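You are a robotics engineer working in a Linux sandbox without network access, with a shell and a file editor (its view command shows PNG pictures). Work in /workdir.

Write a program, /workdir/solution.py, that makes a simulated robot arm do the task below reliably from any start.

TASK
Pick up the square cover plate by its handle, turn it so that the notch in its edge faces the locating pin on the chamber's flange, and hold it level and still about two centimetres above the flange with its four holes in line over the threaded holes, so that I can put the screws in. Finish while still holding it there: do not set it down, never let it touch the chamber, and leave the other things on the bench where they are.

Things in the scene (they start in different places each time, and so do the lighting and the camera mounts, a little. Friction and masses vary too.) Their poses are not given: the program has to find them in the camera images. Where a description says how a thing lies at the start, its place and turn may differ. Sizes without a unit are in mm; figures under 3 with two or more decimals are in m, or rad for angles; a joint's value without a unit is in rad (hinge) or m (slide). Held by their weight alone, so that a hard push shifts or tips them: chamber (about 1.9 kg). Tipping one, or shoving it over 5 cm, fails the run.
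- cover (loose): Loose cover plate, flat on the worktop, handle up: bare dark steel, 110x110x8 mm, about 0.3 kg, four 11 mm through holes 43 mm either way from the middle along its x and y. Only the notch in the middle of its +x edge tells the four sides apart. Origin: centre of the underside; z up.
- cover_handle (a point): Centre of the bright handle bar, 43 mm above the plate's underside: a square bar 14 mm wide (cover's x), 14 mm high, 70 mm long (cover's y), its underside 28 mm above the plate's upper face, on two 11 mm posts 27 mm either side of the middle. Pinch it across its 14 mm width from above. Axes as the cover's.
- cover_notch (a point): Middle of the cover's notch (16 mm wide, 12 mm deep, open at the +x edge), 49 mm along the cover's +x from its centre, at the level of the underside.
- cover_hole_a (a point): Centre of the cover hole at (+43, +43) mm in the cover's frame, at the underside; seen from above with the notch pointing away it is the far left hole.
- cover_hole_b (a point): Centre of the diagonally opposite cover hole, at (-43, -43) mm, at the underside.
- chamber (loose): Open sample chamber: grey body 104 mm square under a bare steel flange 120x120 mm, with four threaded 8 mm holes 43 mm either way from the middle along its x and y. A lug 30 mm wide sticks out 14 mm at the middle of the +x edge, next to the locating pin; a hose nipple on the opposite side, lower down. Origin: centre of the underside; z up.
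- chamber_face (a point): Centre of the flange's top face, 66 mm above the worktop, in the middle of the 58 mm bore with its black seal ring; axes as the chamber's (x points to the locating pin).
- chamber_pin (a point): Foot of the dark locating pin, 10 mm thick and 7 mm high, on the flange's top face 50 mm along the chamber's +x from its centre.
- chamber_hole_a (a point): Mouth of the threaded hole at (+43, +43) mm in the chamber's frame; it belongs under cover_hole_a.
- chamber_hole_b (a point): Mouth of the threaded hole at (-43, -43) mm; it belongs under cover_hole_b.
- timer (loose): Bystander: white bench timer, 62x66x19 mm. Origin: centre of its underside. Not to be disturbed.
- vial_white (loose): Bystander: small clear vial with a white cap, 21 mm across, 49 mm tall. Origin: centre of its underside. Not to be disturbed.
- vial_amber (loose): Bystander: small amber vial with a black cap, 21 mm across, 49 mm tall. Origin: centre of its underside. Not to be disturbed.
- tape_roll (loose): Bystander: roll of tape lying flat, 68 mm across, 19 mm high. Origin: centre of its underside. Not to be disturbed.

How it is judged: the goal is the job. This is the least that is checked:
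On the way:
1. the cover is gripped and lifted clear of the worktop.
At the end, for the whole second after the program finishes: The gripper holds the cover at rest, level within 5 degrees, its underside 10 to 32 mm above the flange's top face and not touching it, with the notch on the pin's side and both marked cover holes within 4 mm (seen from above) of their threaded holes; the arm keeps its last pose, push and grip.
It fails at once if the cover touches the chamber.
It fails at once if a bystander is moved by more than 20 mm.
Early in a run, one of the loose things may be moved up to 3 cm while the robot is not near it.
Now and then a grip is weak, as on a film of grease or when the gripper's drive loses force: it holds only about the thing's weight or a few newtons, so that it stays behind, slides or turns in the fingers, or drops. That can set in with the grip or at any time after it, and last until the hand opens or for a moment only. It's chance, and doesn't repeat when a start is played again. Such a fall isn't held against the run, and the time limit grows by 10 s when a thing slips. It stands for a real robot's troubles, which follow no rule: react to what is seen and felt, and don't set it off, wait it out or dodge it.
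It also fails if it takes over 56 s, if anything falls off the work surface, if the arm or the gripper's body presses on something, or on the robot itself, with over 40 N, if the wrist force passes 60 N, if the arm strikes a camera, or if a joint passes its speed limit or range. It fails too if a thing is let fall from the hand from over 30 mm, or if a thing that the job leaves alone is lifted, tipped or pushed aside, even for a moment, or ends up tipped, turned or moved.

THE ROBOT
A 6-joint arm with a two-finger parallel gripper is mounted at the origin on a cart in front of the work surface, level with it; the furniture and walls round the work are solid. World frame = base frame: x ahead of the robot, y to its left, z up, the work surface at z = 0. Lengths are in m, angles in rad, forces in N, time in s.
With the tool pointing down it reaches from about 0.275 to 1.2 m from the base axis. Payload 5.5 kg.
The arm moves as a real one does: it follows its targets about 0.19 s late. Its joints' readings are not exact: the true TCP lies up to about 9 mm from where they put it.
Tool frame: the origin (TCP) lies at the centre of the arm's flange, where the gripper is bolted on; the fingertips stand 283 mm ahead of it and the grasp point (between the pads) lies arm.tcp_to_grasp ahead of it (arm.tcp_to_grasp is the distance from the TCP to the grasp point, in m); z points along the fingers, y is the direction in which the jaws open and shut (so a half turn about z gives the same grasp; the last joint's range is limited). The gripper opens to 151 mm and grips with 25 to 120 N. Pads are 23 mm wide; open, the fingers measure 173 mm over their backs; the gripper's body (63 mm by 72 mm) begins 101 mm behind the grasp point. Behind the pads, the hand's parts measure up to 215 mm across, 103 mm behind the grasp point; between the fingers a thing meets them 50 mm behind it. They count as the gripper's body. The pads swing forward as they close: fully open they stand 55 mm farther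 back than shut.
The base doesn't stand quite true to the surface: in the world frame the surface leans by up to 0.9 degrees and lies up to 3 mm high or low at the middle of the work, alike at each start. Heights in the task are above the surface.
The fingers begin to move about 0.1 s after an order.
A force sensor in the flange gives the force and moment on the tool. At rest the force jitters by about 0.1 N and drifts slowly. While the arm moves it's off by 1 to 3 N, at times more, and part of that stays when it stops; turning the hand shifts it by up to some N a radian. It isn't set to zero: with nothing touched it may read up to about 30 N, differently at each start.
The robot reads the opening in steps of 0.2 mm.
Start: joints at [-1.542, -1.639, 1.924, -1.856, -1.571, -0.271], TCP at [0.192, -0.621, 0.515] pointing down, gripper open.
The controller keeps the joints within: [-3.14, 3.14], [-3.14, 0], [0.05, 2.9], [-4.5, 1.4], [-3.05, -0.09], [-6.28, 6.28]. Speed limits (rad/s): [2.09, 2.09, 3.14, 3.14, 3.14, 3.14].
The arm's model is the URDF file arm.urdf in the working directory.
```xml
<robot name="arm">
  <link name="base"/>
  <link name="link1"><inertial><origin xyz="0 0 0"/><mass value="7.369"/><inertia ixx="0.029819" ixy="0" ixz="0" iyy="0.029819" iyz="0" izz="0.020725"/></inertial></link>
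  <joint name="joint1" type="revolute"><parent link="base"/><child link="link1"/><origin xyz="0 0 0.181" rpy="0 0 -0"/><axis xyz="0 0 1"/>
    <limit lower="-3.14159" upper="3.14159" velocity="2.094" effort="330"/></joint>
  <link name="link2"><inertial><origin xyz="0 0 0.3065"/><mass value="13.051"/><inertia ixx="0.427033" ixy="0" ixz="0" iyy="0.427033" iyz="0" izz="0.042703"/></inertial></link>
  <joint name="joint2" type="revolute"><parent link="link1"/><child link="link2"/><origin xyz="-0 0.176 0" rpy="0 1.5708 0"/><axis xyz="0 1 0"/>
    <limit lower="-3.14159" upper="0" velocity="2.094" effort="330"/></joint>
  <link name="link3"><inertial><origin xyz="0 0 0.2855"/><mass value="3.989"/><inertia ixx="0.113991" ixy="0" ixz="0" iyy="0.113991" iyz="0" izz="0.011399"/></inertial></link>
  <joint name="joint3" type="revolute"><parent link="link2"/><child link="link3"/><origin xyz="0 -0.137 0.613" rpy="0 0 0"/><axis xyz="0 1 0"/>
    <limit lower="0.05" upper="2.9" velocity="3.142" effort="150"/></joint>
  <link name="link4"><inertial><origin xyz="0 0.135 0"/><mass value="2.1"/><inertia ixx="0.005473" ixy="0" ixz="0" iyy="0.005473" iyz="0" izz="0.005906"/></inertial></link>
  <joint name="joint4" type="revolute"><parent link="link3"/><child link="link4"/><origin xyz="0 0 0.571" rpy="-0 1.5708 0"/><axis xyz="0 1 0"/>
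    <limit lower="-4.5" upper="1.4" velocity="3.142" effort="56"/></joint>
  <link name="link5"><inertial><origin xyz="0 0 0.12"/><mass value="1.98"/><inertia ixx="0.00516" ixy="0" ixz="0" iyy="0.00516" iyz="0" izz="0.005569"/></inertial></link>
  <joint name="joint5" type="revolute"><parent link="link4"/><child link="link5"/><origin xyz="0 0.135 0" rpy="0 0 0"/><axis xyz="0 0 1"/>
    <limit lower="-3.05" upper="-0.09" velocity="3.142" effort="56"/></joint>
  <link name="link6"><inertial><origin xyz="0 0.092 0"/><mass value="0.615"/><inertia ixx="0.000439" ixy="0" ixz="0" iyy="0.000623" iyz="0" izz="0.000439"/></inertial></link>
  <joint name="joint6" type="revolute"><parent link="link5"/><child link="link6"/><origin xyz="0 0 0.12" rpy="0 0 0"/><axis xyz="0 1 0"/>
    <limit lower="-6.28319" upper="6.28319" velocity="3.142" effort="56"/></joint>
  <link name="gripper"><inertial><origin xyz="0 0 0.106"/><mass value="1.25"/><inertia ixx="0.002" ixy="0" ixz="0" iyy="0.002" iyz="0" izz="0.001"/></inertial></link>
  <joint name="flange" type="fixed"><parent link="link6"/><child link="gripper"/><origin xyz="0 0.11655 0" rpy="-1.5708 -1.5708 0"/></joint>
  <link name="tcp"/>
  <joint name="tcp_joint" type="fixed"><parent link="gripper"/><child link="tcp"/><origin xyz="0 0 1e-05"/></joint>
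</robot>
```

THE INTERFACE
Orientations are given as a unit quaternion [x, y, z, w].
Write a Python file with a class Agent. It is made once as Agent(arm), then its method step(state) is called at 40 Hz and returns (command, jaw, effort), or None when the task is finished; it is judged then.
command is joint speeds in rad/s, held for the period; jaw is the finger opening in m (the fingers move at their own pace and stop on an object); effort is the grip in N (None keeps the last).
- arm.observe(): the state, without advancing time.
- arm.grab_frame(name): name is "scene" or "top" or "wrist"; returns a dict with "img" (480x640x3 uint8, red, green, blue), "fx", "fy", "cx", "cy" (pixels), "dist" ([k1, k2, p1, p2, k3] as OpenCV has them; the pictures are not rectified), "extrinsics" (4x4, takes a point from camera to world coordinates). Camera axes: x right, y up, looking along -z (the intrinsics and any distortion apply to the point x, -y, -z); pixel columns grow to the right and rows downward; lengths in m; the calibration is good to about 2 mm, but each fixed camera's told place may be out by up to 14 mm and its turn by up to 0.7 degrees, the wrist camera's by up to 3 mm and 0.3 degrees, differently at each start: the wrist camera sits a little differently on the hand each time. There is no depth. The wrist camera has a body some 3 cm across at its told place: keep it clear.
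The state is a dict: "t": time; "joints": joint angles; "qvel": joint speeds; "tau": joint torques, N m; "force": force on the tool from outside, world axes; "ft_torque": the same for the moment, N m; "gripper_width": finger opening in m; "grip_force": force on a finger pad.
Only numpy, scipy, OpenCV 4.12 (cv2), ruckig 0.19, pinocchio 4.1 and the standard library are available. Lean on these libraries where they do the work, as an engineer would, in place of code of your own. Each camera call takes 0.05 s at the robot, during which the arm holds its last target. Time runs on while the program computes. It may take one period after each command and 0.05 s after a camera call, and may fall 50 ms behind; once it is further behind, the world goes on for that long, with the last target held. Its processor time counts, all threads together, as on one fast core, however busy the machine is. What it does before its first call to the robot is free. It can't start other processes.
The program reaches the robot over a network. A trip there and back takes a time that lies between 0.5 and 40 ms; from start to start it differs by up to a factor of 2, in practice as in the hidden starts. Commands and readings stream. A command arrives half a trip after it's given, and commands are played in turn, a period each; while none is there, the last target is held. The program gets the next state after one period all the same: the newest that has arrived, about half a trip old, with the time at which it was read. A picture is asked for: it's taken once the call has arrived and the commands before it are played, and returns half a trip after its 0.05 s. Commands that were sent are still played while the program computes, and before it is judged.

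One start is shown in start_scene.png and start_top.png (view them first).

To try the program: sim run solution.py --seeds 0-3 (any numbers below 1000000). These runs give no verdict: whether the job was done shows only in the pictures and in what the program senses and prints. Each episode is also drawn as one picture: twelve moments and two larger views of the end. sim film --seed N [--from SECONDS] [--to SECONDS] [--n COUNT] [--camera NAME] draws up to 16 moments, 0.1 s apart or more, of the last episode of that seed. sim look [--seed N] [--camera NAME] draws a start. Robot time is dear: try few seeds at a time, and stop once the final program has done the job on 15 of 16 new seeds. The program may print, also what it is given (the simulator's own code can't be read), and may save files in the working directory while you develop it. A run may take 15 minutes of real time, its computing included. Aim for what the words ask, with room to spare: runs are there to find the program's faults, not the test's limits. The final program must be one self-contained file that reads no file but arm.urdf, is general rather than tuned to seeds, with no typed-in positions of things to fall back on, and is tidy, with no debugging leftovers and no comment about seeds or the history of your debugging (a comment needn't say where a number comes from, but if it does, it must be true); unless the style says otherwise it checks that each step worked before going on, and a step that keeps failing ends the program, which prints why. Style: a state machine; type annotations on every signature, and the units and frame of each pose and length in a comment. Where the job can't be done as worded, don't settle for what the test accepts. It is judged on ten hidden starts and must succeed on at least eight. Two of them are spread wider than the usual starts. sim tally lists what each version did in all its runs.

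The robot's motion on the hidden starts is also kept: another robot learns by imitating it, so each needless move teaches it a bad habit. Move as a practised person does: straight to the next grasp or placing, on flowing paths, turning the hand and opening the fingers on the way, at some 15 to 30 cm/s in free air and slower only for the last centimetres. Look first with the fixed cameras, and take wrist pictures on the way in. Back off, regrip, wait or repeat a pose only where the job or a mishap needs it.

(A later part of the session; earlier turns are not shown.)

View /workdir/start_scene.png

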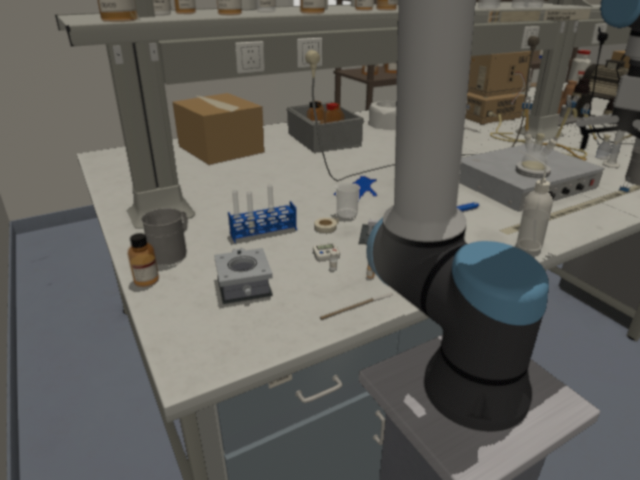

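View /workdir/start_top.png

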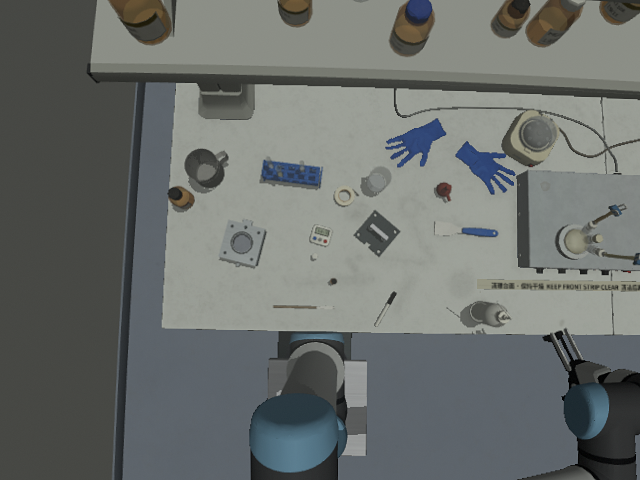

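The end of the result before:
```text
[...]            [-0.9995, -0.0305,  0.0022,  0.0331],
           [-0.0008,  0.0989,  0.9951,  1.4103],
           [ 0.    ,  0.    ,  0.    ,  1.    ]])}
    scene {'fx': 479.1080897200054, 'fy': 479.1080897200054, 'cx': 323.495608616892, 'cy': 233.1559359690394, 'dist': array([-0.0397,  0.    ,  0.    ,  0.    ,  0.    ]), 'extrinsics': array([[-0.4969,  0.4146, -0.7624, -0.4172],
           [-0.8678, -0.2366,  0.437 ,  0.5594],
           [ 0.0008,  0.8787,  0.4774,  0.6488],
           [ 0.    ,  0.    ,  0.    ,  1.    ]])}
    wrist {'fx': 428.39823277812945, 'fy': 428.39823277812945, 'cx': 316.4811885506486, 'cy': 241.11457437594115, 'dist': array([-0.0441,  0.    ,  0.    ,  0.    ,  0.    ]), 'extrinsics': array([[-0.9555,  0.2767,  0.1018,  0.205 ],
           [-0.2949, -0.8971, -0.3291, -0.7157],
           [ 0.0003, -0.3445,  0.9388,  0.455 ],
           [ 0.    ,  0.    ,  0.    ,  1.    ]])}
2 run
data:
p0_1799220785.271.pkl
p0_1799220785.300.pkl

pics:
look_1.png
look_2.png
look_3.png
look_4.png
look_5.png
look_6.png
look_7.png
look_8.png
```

```bash
cd /workdir; cat > dev/a.py <<'E'
import pinocchio as pin, numpy as np, pickle, glob, cv2
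np.set_printoptions(precision=4,suppress=True)
m=pin.buildModelFromUrdf('arm.urdf'); d=m.createData()
ims=[]
for p in sorted(glob.glob('data/p0*')):
    st,fr=pickle.load(open(p,'rb'))
    pin.framesForwardKinematics(m,d,st['joints']); T=d.oMf[m.getFrameId('tcp')].homogeneous
    print(T); print(np.linalg.inv(T)@fr['wrist']['extrinsics'])
    ims.append(cv2.resize(fr['top']['img'][150:330,180:480,::-1],None,fx=4,fy=4,interpolation=cv2.INTER_CUBIC))
cv2.imwrite('m.png',np.vstack(ims))
E
python3 dev/a.py
```

View /workdir/m.png

```text
[[ 0.2953 -0.9554 -0.      0.192 ]
 [-0.9554 -0.2953  0.     -0.621 ]
 [-0.      0.     -1.      0.5152]
 [ 0.      0.      0.      1.    ]]
[[-0.0005  0.9388  0.3445  0.0943]
 [ 1.      0.0005 -0.0001  0.0155]
 [-0.0003  0.3445 -0.9388  0.0602]
 [ 0.      0.      0.      1.    ]]
[[ 0.2953 -0.9554 -0.      0.192 ]
 [-0.9554 -0.2953  0.     -0.621 ]
 [-0.      0.     -1.      0.5152]
 [ 0.      0.      0.      1.    ]]
[[-0.0005  0.9388  0.3445  0.0943]
 [ 1.      0.0005 -0.0001  0.0155]
 [-0.0003  0.3445 -0.9388  0.0602]
 [ 0.      0.      0.      1.    ]]
```

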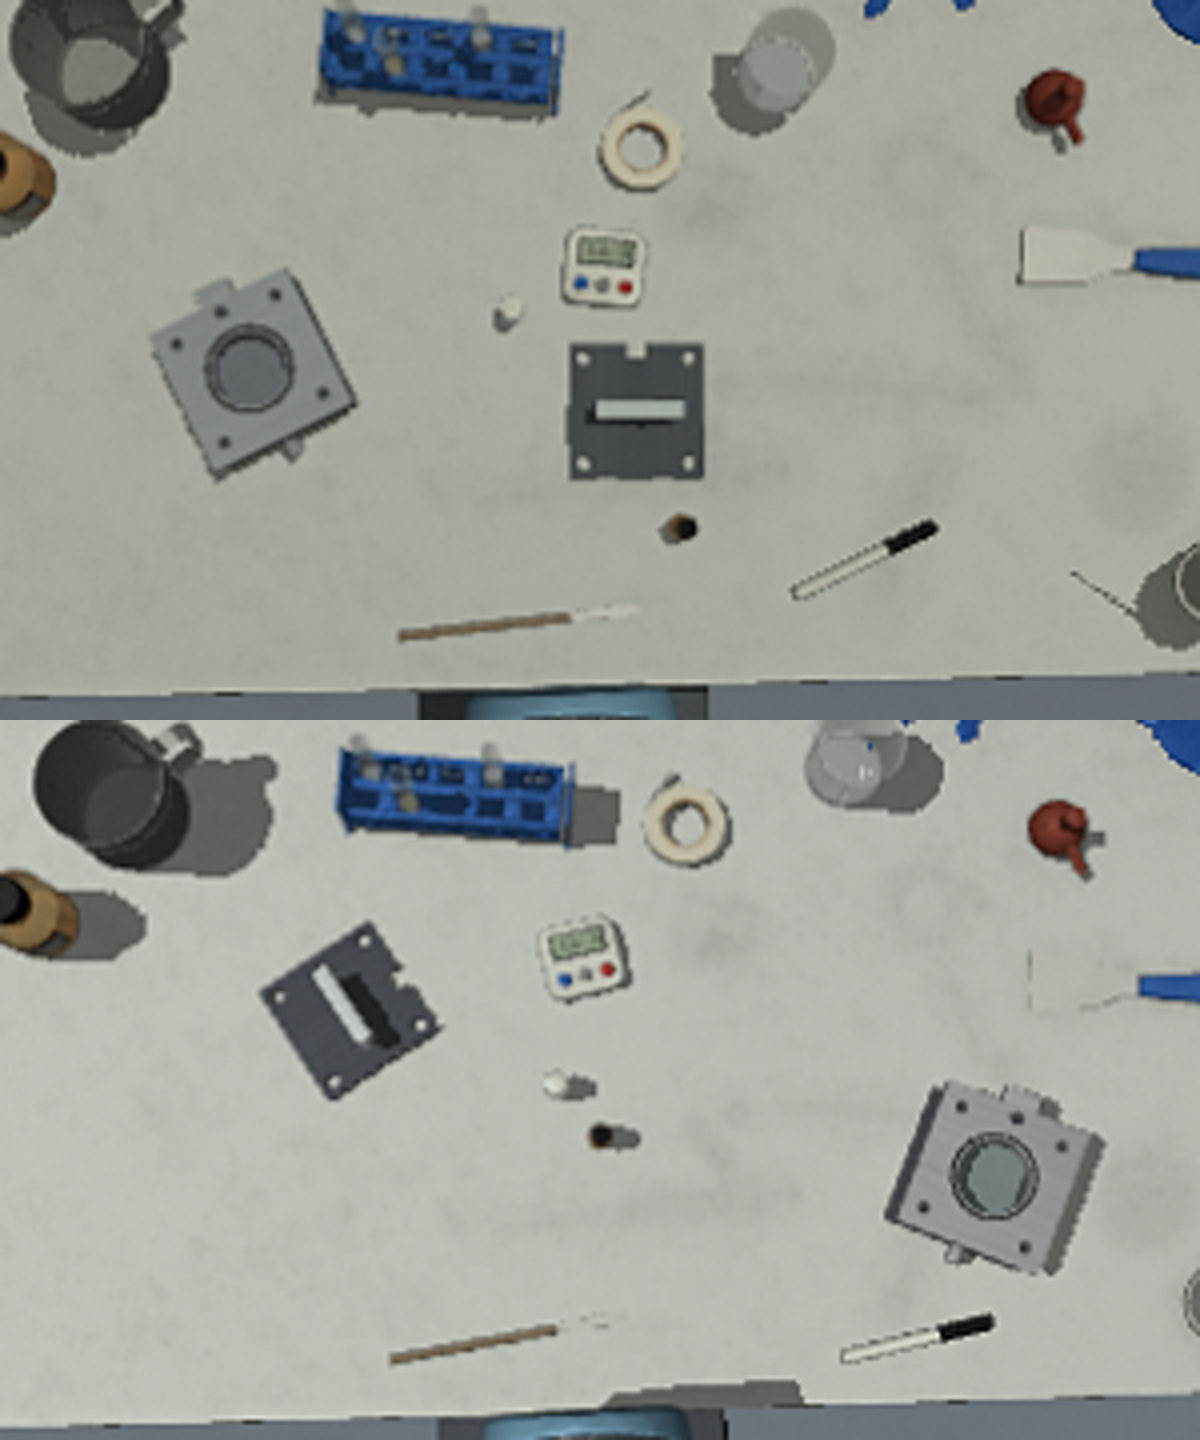

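```bash
cd /workdir; cat > dev/b.py <<'E'
import numpy as np, pickle, glob, cv2
np.set_printoptions(precision=4,suppress=True)
st,fr=pickle.load(open(sorted(glob.glob('data/p0*'))[0],'rb'))
def ray(f,u,v):
    K=np.array([[f['fx'],0,f['cx']],[0,f['fy'],f['cy']],[0,0,1]])
    x,y=cv2.undistortPoints(np.array([[[u,v]]],float),K,f['dist'])[0,0]
    E=f['extrinsics']; return E[:3,3],E[:3,:3]@[x,-y,-1]
def at(f,u,v,z):
    o,d=ray(f,u,v); return o+d*(z-o[2])/d[2]
def tri(a,b):
    t=np.linalg.lstsq(np.c_[a[1],-b[1]],b[0]-a[0],rcond=None)[0]; return a[0]+t[0]*a[1],b[0]+t[1]*b[1]
t=fr['top'];s=fr['scene']
print(at(t,180+637/4,150+411/4,.008),at(t,180+250/4,150+368/4,.066))
print('bottle',tri(ray(t,508,299),ray(s,556,171)))
print('beaker',tri(ray(t,376,164),ray(s,355,182)))
for p in [(170,322),(170,80),(520,250),(520,155),(290,165),(205,165),(443,177),(320,72)]: print(p,at(t,*p,0))
cv2.imwrite('m.png',cv2.resize(s['img'][100:360,100:640,::-1],None,fx=3,fy=3,interpolation=cv2.INTER_CUBIC))
E
python3 dev/b.py
```

View /workdir/m.png

```text
[ 0.4522 -0.0388  0.008 ] [0.4897 0.2654 0.066 ]
bottle (array([ 0.3094, -0.4911,  0.2167]), array([ 0.3108, -0.4899,  0.216 ]))
beaker (array([ 0.7189, -0.1516,  0.1096]), array([ 0.7189, -0.1515,  0.1096]))
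(170, 322) [0.2377 0.5146 0.    ]
(170, 80) [1.0499 0.5227 0.    ]
(520, 250) [ 0.4494 -0.6401  0.    ]
(520, 155) [ 0.7701 -0.659   0.    ]
(290, 165) [0.7465 0.1175 0.    ]
(205, 165) [0.7521 0.4005 0.    ]
(443, 177) [ 0.6979 -0.3915  0.    ]
(320, 72) [1.0669 0.0115 0.    ]
```

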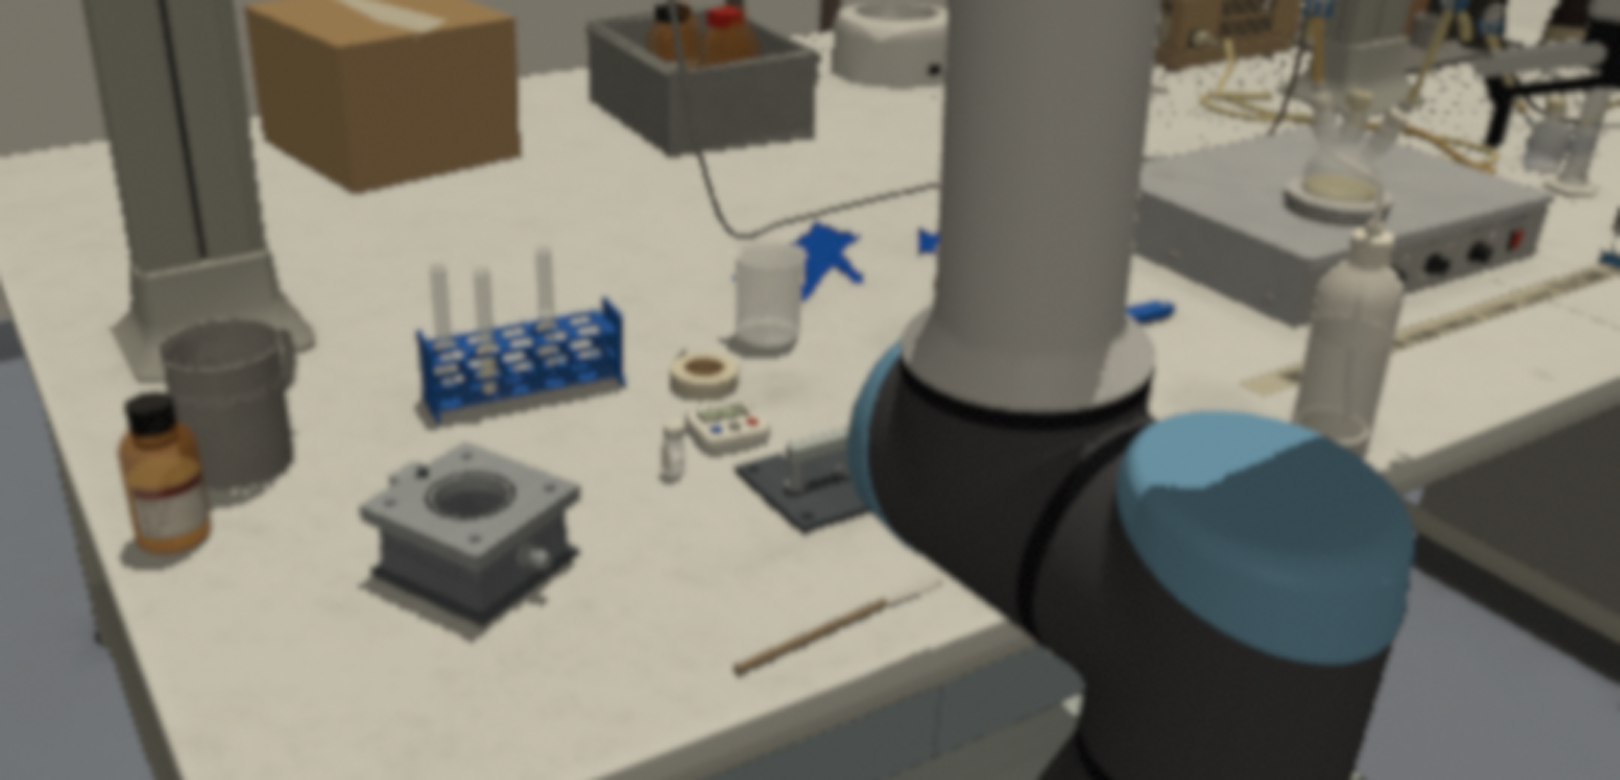

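```bash
cd /workdir; cat > dev/probe1.py <<'E'
import numpy as np, pickle, time, pinocchio as pin
class Agent:
    def __init__(s, arm):
        s.arm=arm; s.m=pin.buildModelFromUrdf('arm.urdf'); s.d=s.m.createData(); s.f=s.m.getFrameId('tcp')
        s.g=None; s.log=[]; s.fr=[]; s.jaw=.151
    def fk(s,q):
        pin.framesForwardKinematics(s.m,s.d,q); return s.d.oMf[s.f].copy()
    def ik(s,p,yaw):
        c,n=np.cos(yaw),np.sin(yaw); T=pin.SE3(np.array([[c,n,0],[n,-c,0],[0,0,-1.]]),p+[0,0,.2652]); q=s.q.copy()
        for _ in range(3):
            e=pin.log6(s.fk(q).inverse()*T).vector; q+=np.linalg.solve(pin.computeFrameJacobian(s.m,s.d,q,s.f),e)
        return q
    def pic(s,n='wrist'):
        a=s.st; f=s.arm.grab_frame(n); s.fr.append((n,f,a,s.arm.observe()))
    def go(s,x,T,pics=()):
        x=np.array(x);x0=s.x.copy();N=int(T*40)
        for i in range(1,N+1):
            u=i/N;u=u**3*(10-15*u+6*u*u); s.x=x0+(x-x0)*u; q=s.ik(s.x[:3],s.x[3]); v=(q-s.q)*40; s.q=q
            if i in [int(p*N) for p in pics]: s.pic()
            yield v
    def wait(s,T):
        for i in range(int(T*40)): yield np.zeros(6)
    def run(s):
        s.q=s.st['joints'].copy(); T=s.fk(s.q); s.x=np.r_[T.translation-[0,0,.2652],np.arctan2(T.rotation[1,0],T.rotation[0,0])]
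        s.pic('top')
        yield from s.go([.35,-.35,.31,0],2)
        s.jaw=.05
        yield from s.go([.452,-.039,.17,np.pi/2],2,(.5,.7))
        yield from s.wait(.6); s.pic()
        yield from s.go([.452,-.039,.09,np.pi/2],1,(.5,))
        yield from s.wait(.6); s.pic(); s.jaw=.014
        yield from s.go([.48,.15,.18,np.pi/2+.45],1.6,(.6,))
        yield from s.wait(.6); s.pic()
        yield from s.go([.49,.265,.13,np.pi/2+.45],1.2,(.5,))
        yield from s.wait(.6); s.pic()
        pickle.dump((s.log,s.fr),open('/workdir/data/p1.pkl','wb'))
    def step(s, st):
        s.st=st
        if s.g is None: s.g=s.run()
        v=next(s.g,None)
        if v is None: return None
        s.log.append((st,s.q.copy()))
        return v,s.jaw,60
E
sim run dev/probe1.py --seeds 1; cat > dev/c.py <<'E'
import pinocchio as pin, numpy as np, pickle, glob, cv2
np.set_printoptions(precision=4,suppress=True,linewidth=200)
m=pin.buildModelFromUrdf('arm.urdf'); d=m.createData()
def fk(q):
    pin.framesForwardKinematics(m,d,q); return d.oMf[m.getFrameId('tcp')].homogeneous.copy()
log,fr=pickle.load(open('data/p1.pkl','rb'))
for n,f,a,b in fr[1:]:
    print(a['t'],b['t'],(np.linalg.inv(fk(a['joints']))@f['extrinsics'])[:3,3],(np.linalg.inv(fk(b['joints']))@f['extrinsics'])[:3,3],b['gripper_width'])
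for st,q in log[::12]: print(round(st['t'],3),q-st['joints'],st['force'],round(st['gripper_width'],4),st['grip_force'])
ims=[f['img'][:,:,::-1] for n,f,a,b in fr]
cv2.imwrite('m.png',np.vstack([np.hstack(ims[1+3*i:4+3*i]) for i in range(3)]))
E
python3 dev/c.py
```

View /workdir/m.png

```text
seed 1: ran (12.02 s)
  peaks (forces smoothed over 0.04 s; joint_speed as a share of its limit): {'wrist_N': 2.02, 'joint_speed': 0.29}
seed 1 drawn, picture: /workdir/pics/film_3_1.png
1 run
3.025 3.0833 [0.0943 0.0155 0.0602] [0.08   0.033  0.0532] 0.049929
3.4833 3.5333 [0.0943 0.0155 0.0602] [0.0798 0.0233 0.0545] 0.049929
4.7583 4.8083 [0.0943 0.0155 0.0602] [0.0943 0.0155 0.0602] 0.049929
5.2833 5.3333 [0.0943 0.0155 0.0602] [0.0943 0.0155 0.0547] 0.049929
6.4583 6.5167 [0.0943 0.0155 0.0602] [0.0943 0.0155 0.0602] 0.049929
7.4417 7.4917 [0.0943 0.0155 0.0602] [0.0838 0.014  0.0653] 0.014025
8.7667 8.8167 [0.0943 0.0155 0.0602] [0.0943 0.0155 0.0602] 0.014025
9.3917 9.4417 [0.0943 0.0155 0.0602] [0.0882 0.0118 0.0571] 0.014025
10.6667 10.725 [0.0943 0.0155 0.0602] [0.0943 0.0155 0.0602] 0.014025
0.0 [ 0. -0.  0. -0.  0. -0.] [ 0.679  -6.0875 -2.5334] 0.1507 0.0
0.35 [ 0.0077 -0.0113  0.0072  0.0041  0.     -0.0285] [ 0.7602 -5.813  -2.3228] 0.1507 0.0
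0.65 [ 0.0316 -0.0417  0.0245  0.0171  0.     -0.1058] [ 0.9791 -5.7054 -3.4605] 0.1507 0.0
0.95 [ 0.0605 -0.0626  0.0303  0.032   0.     -0.1638] [ 1.6944 -4.5831 -2.7575] 0.1507 0.0
1.25 [ 0.079  -0.0564  0.0196  0.0367  0.     -0.1613] [ 2.9932 -2.9715 -2.1509] 0.1507 0.0
1.55 [ 0.0677 -0.032   0.0061  0.026  -0.     -0.1078] [ 3.4168  0.3615 -2.3483] 0.1507 0.0
1.85 [ 0.029  -0.0101  0.0006  0.0098 -0.     -0.0405] [ 3.4965  1.2947 -1.1761] 0.1507 0.0
2.15 [ 0.0038 -0.0014  0.0009  0.0007 -0.     -0.0063] [ 2.5273  0.948  -3.1078] 0.1507 0.0
2.45 [ 0.026  -0.0131  0.0207 -0.0075  0.     -0.0562] [ 2.4815  0.1468 -2.2166] 0.1098 0.0
2.75 [ 0.075  -0.0268  0.0487 -0.0217  0.     -0.1373] [ 2.4745  0.4073 -1.2306] 0.0565 0.0
3.108 [ 0.0915 -0.0111  0.0406 -0.0295 -0.0001 -0.1272] [ 2.3492  4.5119 -3.9342] 0.0499 0.0
3.408 [ 0.1283  0.0115  0.0381 -0.0495  0.     -0.1454] [ 0.1066  3.918  -1.9335] 0.0499 0.0
3.758 [ 0.0787  0.0204  0.0154 -0.0358 -0.     -0.0824] [-2.7222  5.533  -3.7775] 0.0499 0.0
4.058 [ 0.0231  0.0075  0.0035 -0.0113 -0.0001 -0.0242] [-3.6852  5.3034 -2.9896] 0.0499 0.0
4.358 [ 0.0014  0.0005  0.0002 -0.0007 -0.     -0.0016] [-4.9995  4.6612 -2.6945] 0.0499 0.0
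4.658 [ 0.0001  0.      0.     -0.     -0.     -0.0001] [-5.2245  3.8865 -3.048 ] 0.0499 0.0
5.008 [-0.      0.0046  0.0086 -0.0131  0.      0.    ] [-5.3932  4.0721 -2.4211] 0.0499 0.0
5.358 [-0.      0.02    0.0294 -0.0491 -0.      0.    ] [-4.3882  3.3185 -2.5961] 0.0499 0.0
5.658 [-0.      0.0234  0.0267 -0.05    0.      0.    ] [-4.4806  4.5205 -2.491 ] 0.0499 0.0
5.958 [ 0.      0.0028  0.0029 -0.0061  0.      0.    ] [-5.32    4.6534 -2.6134] 0.0499 0.0
6.258 [ 0.      0.0001  0.0001 -0.0003  0.      0.    ] [-5.3349  4.702  -2.2794] 0.0499 0.0
6.617 [ 0.0018 -0.0004 -0.0005  0.0009  0.     -0.0001] [-5.3826  4.488  -2.1308] 0.0499 0.0
6.917 [ 0.0399 -0.0065 -0.0128  0.0191  0.     -0.0014] [-5.1915  3.9191 -3.2248] 0.014 0.0
7.217 [ 0.0913 -0.0041 -0.0346  0.0384  0.     -0.0025] [-4.8139  3.6107 -3.3788] 0.014 0.0
7.567 [ 0.0801  0.0087 -0.0374  0.0291 -0.0001 -0.0038] [-6.3194  3.4976 -2.3128] 0.014 0.0
7.867 [ 0.0561  0.0115 -0.0304  0.019  -0.     -0.0048] [-6.4693  3.4785 -2.8148] 0.014 0.0
8.167 [ 0.0098  0.0024 -0.0055  0.0034 -0.     -0.001 ] [-5.9545  3.3166 -2.2396] 0.014 0.0
8.467 [ 0.0005  0.0001 -0.0003  0.0002 -0.     -0.0001] [-6.9875  2.4628 -2.515 ] 0.014 0.0
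8.767 [ 0.  0. -0. -0.  0.  0.] [-6.9366  2.3479 -2.243 ] 0.014 0.0
9.117 [ 0.0261  0.0142  0.0007 -0.0148  0.      0.026 ] [-7.1097  1.4097 -1.7686] 0.014 0.0
9.467 [ 0.0534  0.0339 -0.0021 -0.0316  0.      0.0532] [-6.3131  3.849  -3.0673] 0.014 0.0
9.767 [ 0.0532  0.0392 -0.0065 -0.0326  0.      0.0532] [-7.2245  2.7307 -1.4198] 0.014 0.0
10.067 [ 0.0105  0.0082 -0.0018 -0.0066 -0.      0.0107] [-5.9461  3.342  -2.5754] 0.014 0.0
10.367 [ 0.0005  0.0004 -0.0001 -0.0004 -0.      0.0006] [-6.2626  2.4049 -2.404 ] 0.014 0.0
```

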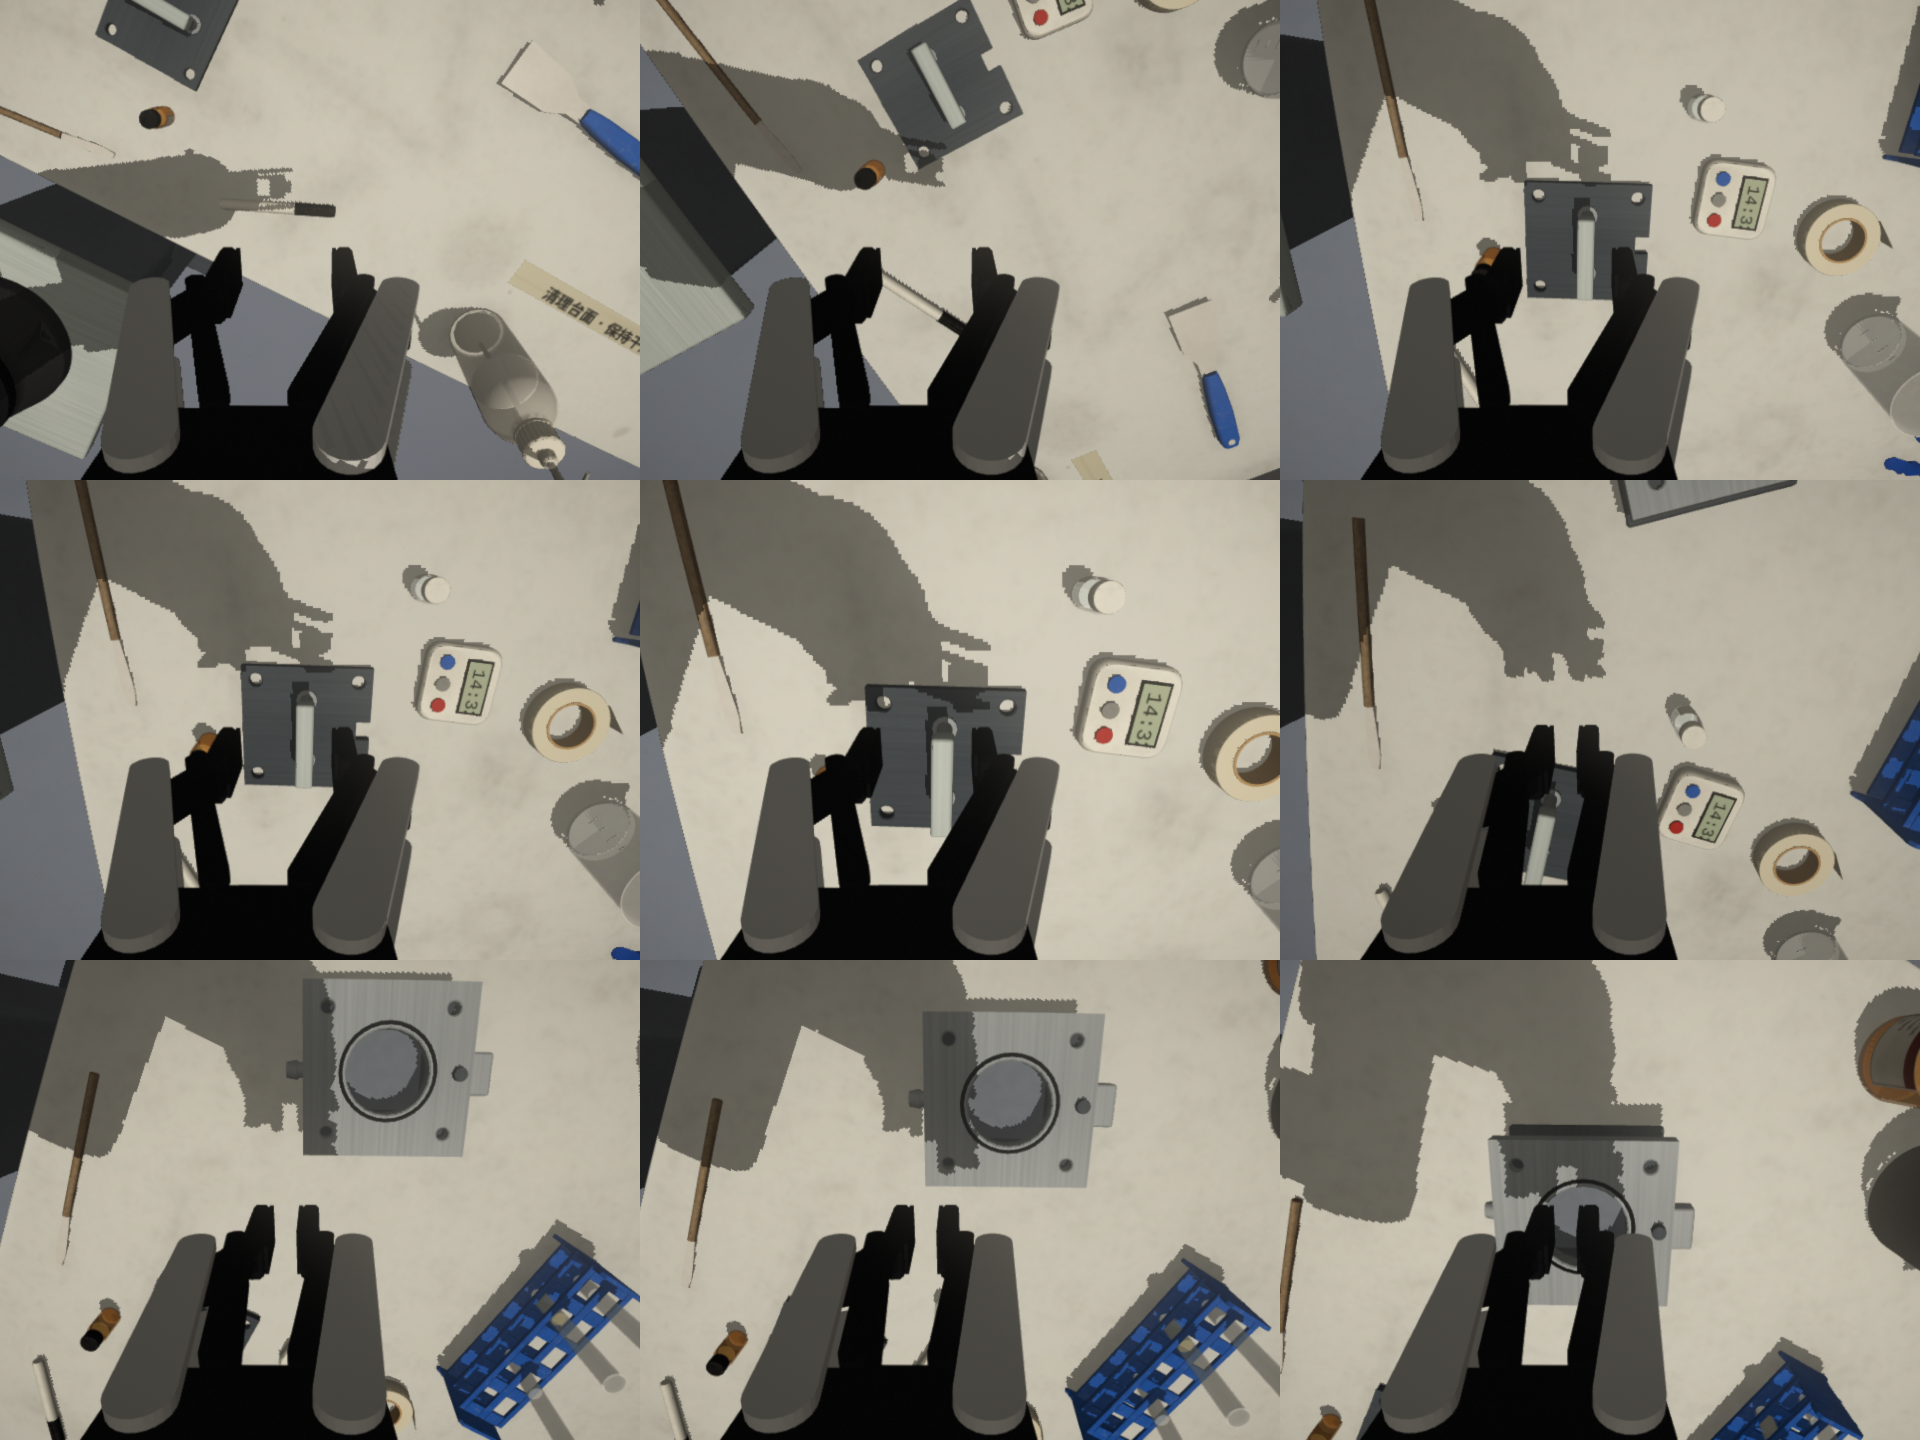

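```bash
cd /workdir; cat > dev/d.py <<'E'
import numpy as np, pickle, glob, cv2
exec(open('dev/b.py').read().split("t=fr['top']")[0])
log,F=pickle.load(open('data/p1.pkl','rb'))
def ortho(f,c,z,half,res):
    g=np.arange(-half,half,res); X,Y=np.meshgrid(g,g); P=np.stack([c[0]-Y,c[1]-X,X*0+z],-1).reshape(-1,3)
    E=np.linalg.inv(f['extrinsics']); p=(P@E[:3,:3].T+E[:3,3])*[1,-1,-1]; n=p[:,:2]/p[:,2:]; n*=1+f['dist'][0]*(n**2).sum(1,keepdims=True)
    uv=(n*[f['fx'],f['fy']]+[f['cx'],f['cy']]).reshape(len(g),len(g),2).astype('f4')
    return cv2.remap(f['img'][:,:,::-1].copy(),uv,None,cv2.INTER_CUBIC)
a=[ortho(F[i][1],(.49,.265),.066,.1,.0003333) for i in (7,8,9)]
b=[ortho(F[i][1],(.452,-.039),.008,.1,.0003333) for i in (2,3,5)]
cv2.imwrite('m.png',np.vstack([np.hstack(a),np.hstack(b)]))
cv2.imwrite('m2.png',np.hstack([cv2.resize(x[:,:,::-1],(600,600),interpolation=cv2.INTER_CUBIC) for x in (fr['scene']['img'][130:280,480:630],fr['top']['img'][250:350,450:550],F[1][1]['img'][280:480,420:620])]))
E
python3 dev/d.py
```

View /workdir/m.png

View /workdir/m2.png

View /workdir/pics/film_3_1.png

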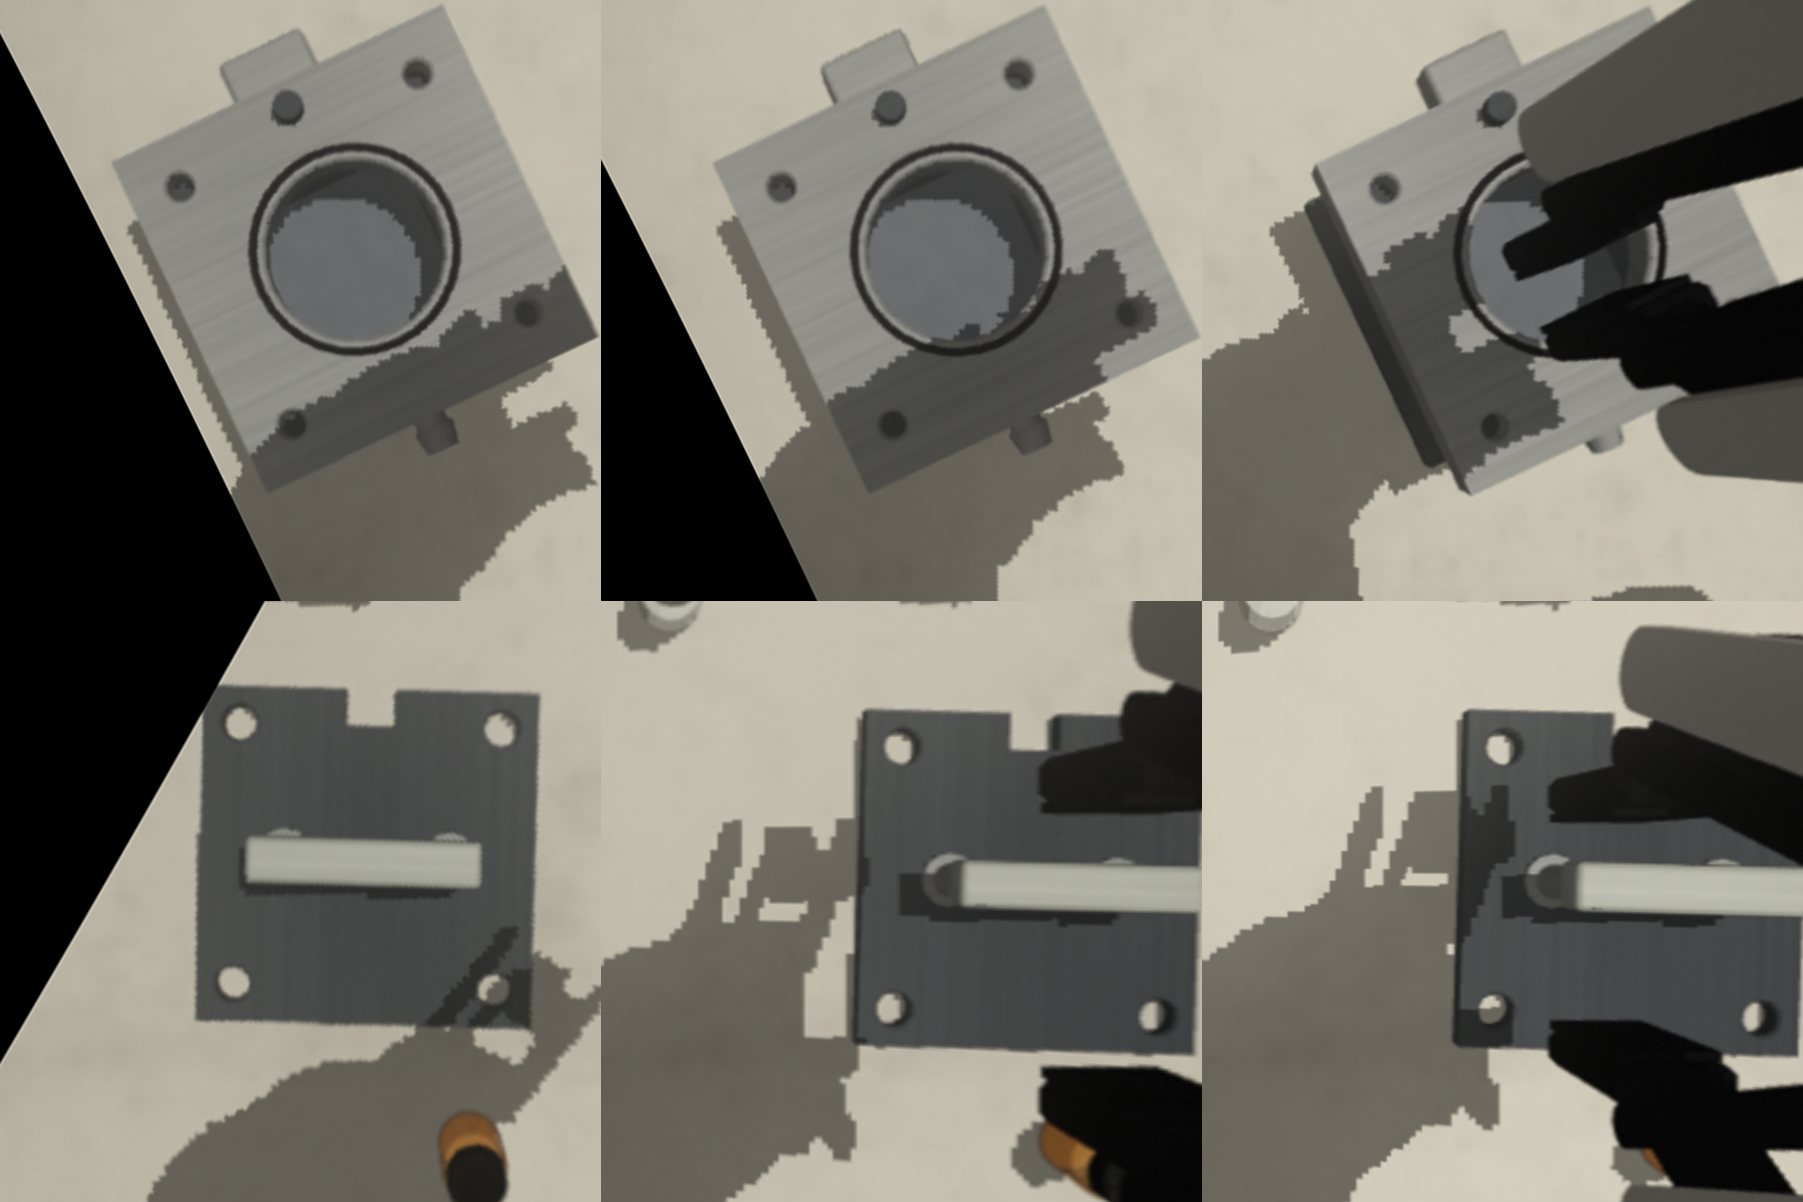

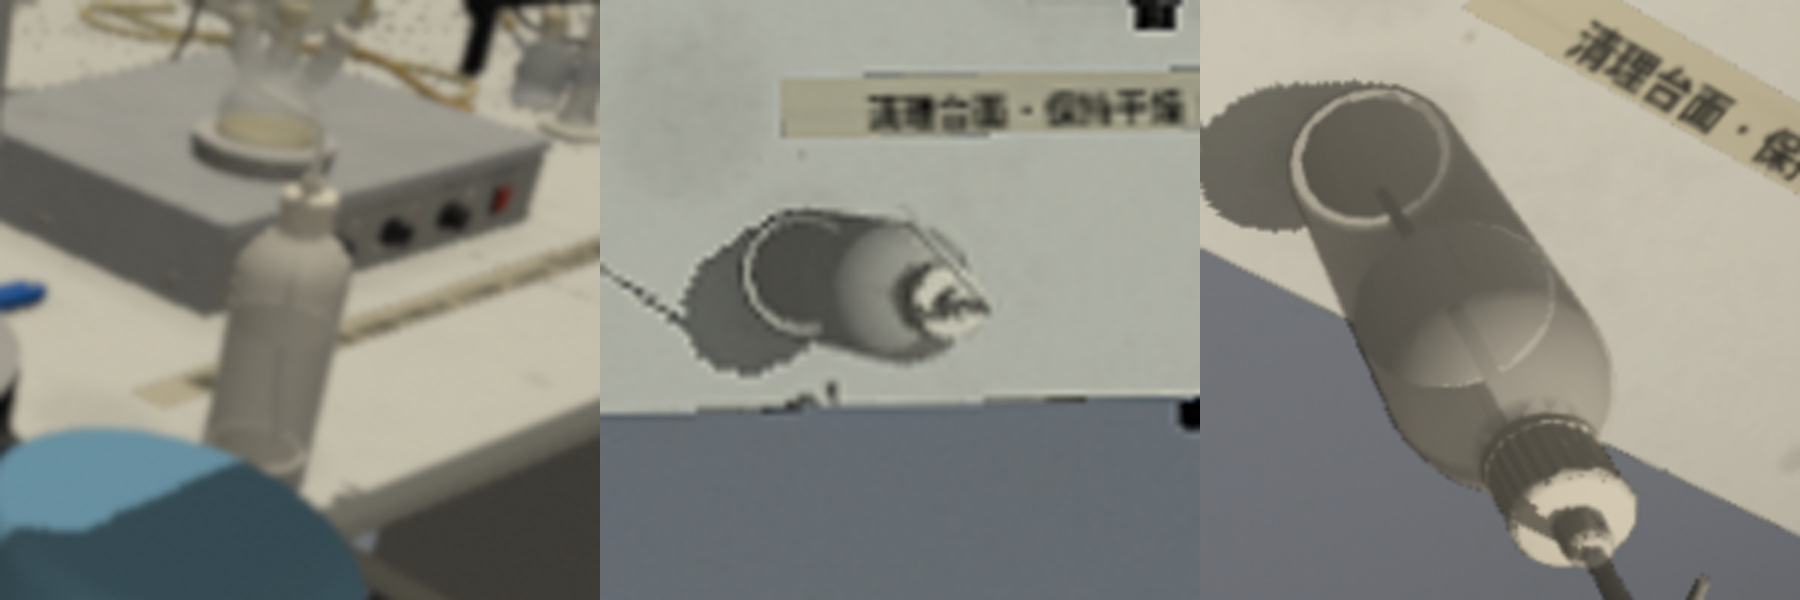

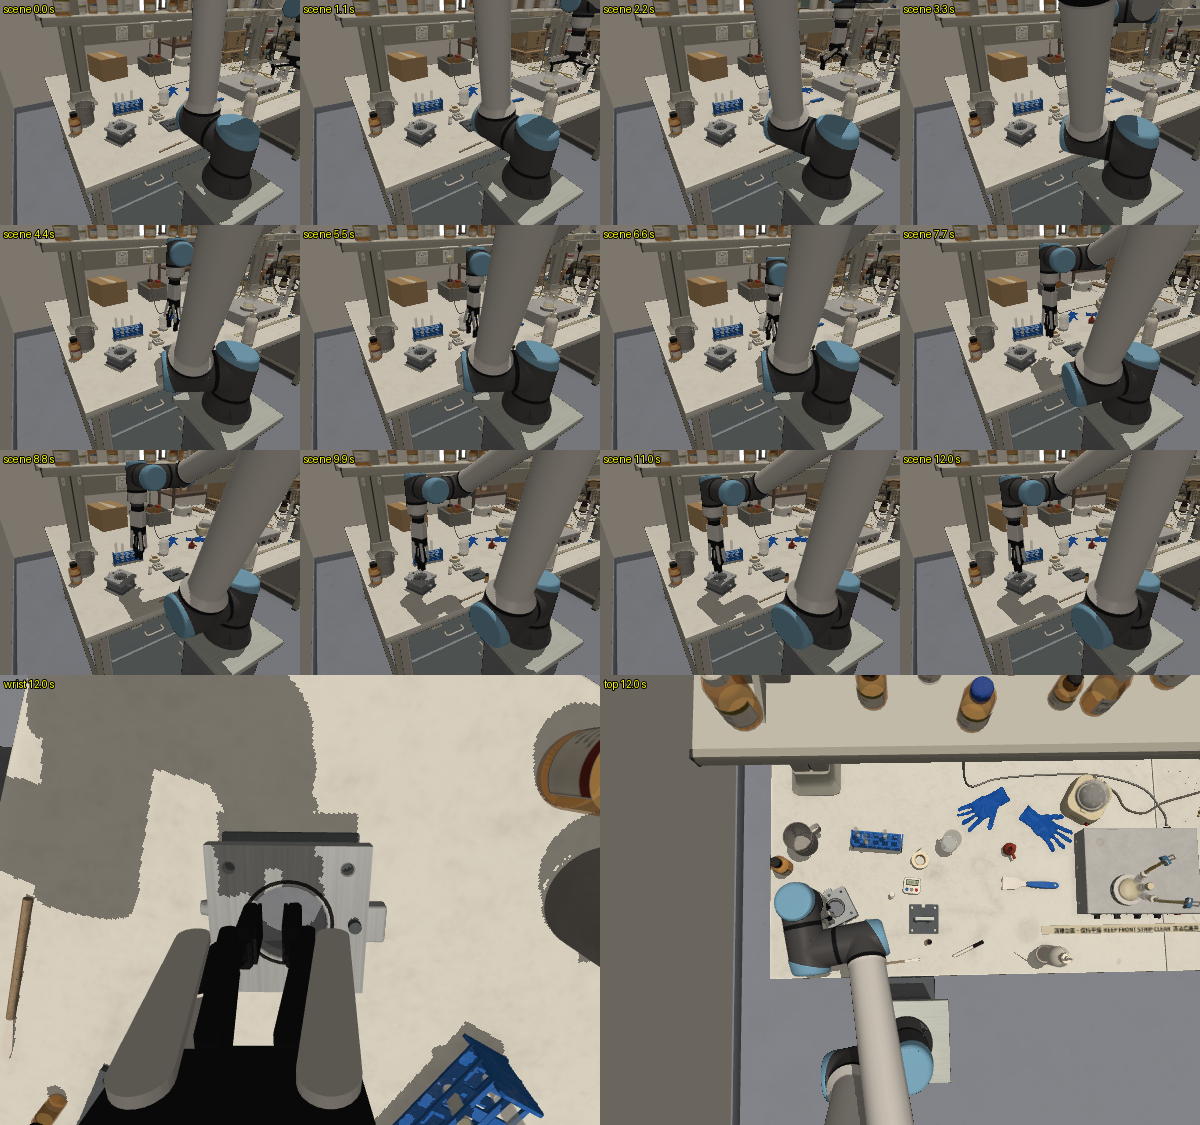

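```bash
cd /workdir; cat > dev/e.py <<'E'
exec(open('dev/d.py').read().split("a=[ortho")[0])
b=[ortho(F[i][1],(.48,-.039),.008,.2,.0006667) for i in (0,1,2,3,4,5)]
for x in b:
    for k in range(0,600,75): cv2.line(x,(k,0),(k,600),(0,0,255)); cv2.line(x,(0,k),(600,k),(0,0,255))
cv2.imwrite('m.png',np.vstack([np.hstack(b[:3]),np.hstack(b[3:])]))
print(tri(ray(fr['top'],450+385/6,250+305/6),ray(fr['scene'],480+322/4,130+148/4)))
E
python3 dev/e.py
```

View /workdir/m.png

```text
(array([ 0.305 , -0.5033,  0.2272]), array([ 0.3081, -0.5007,  0.2257]))
```

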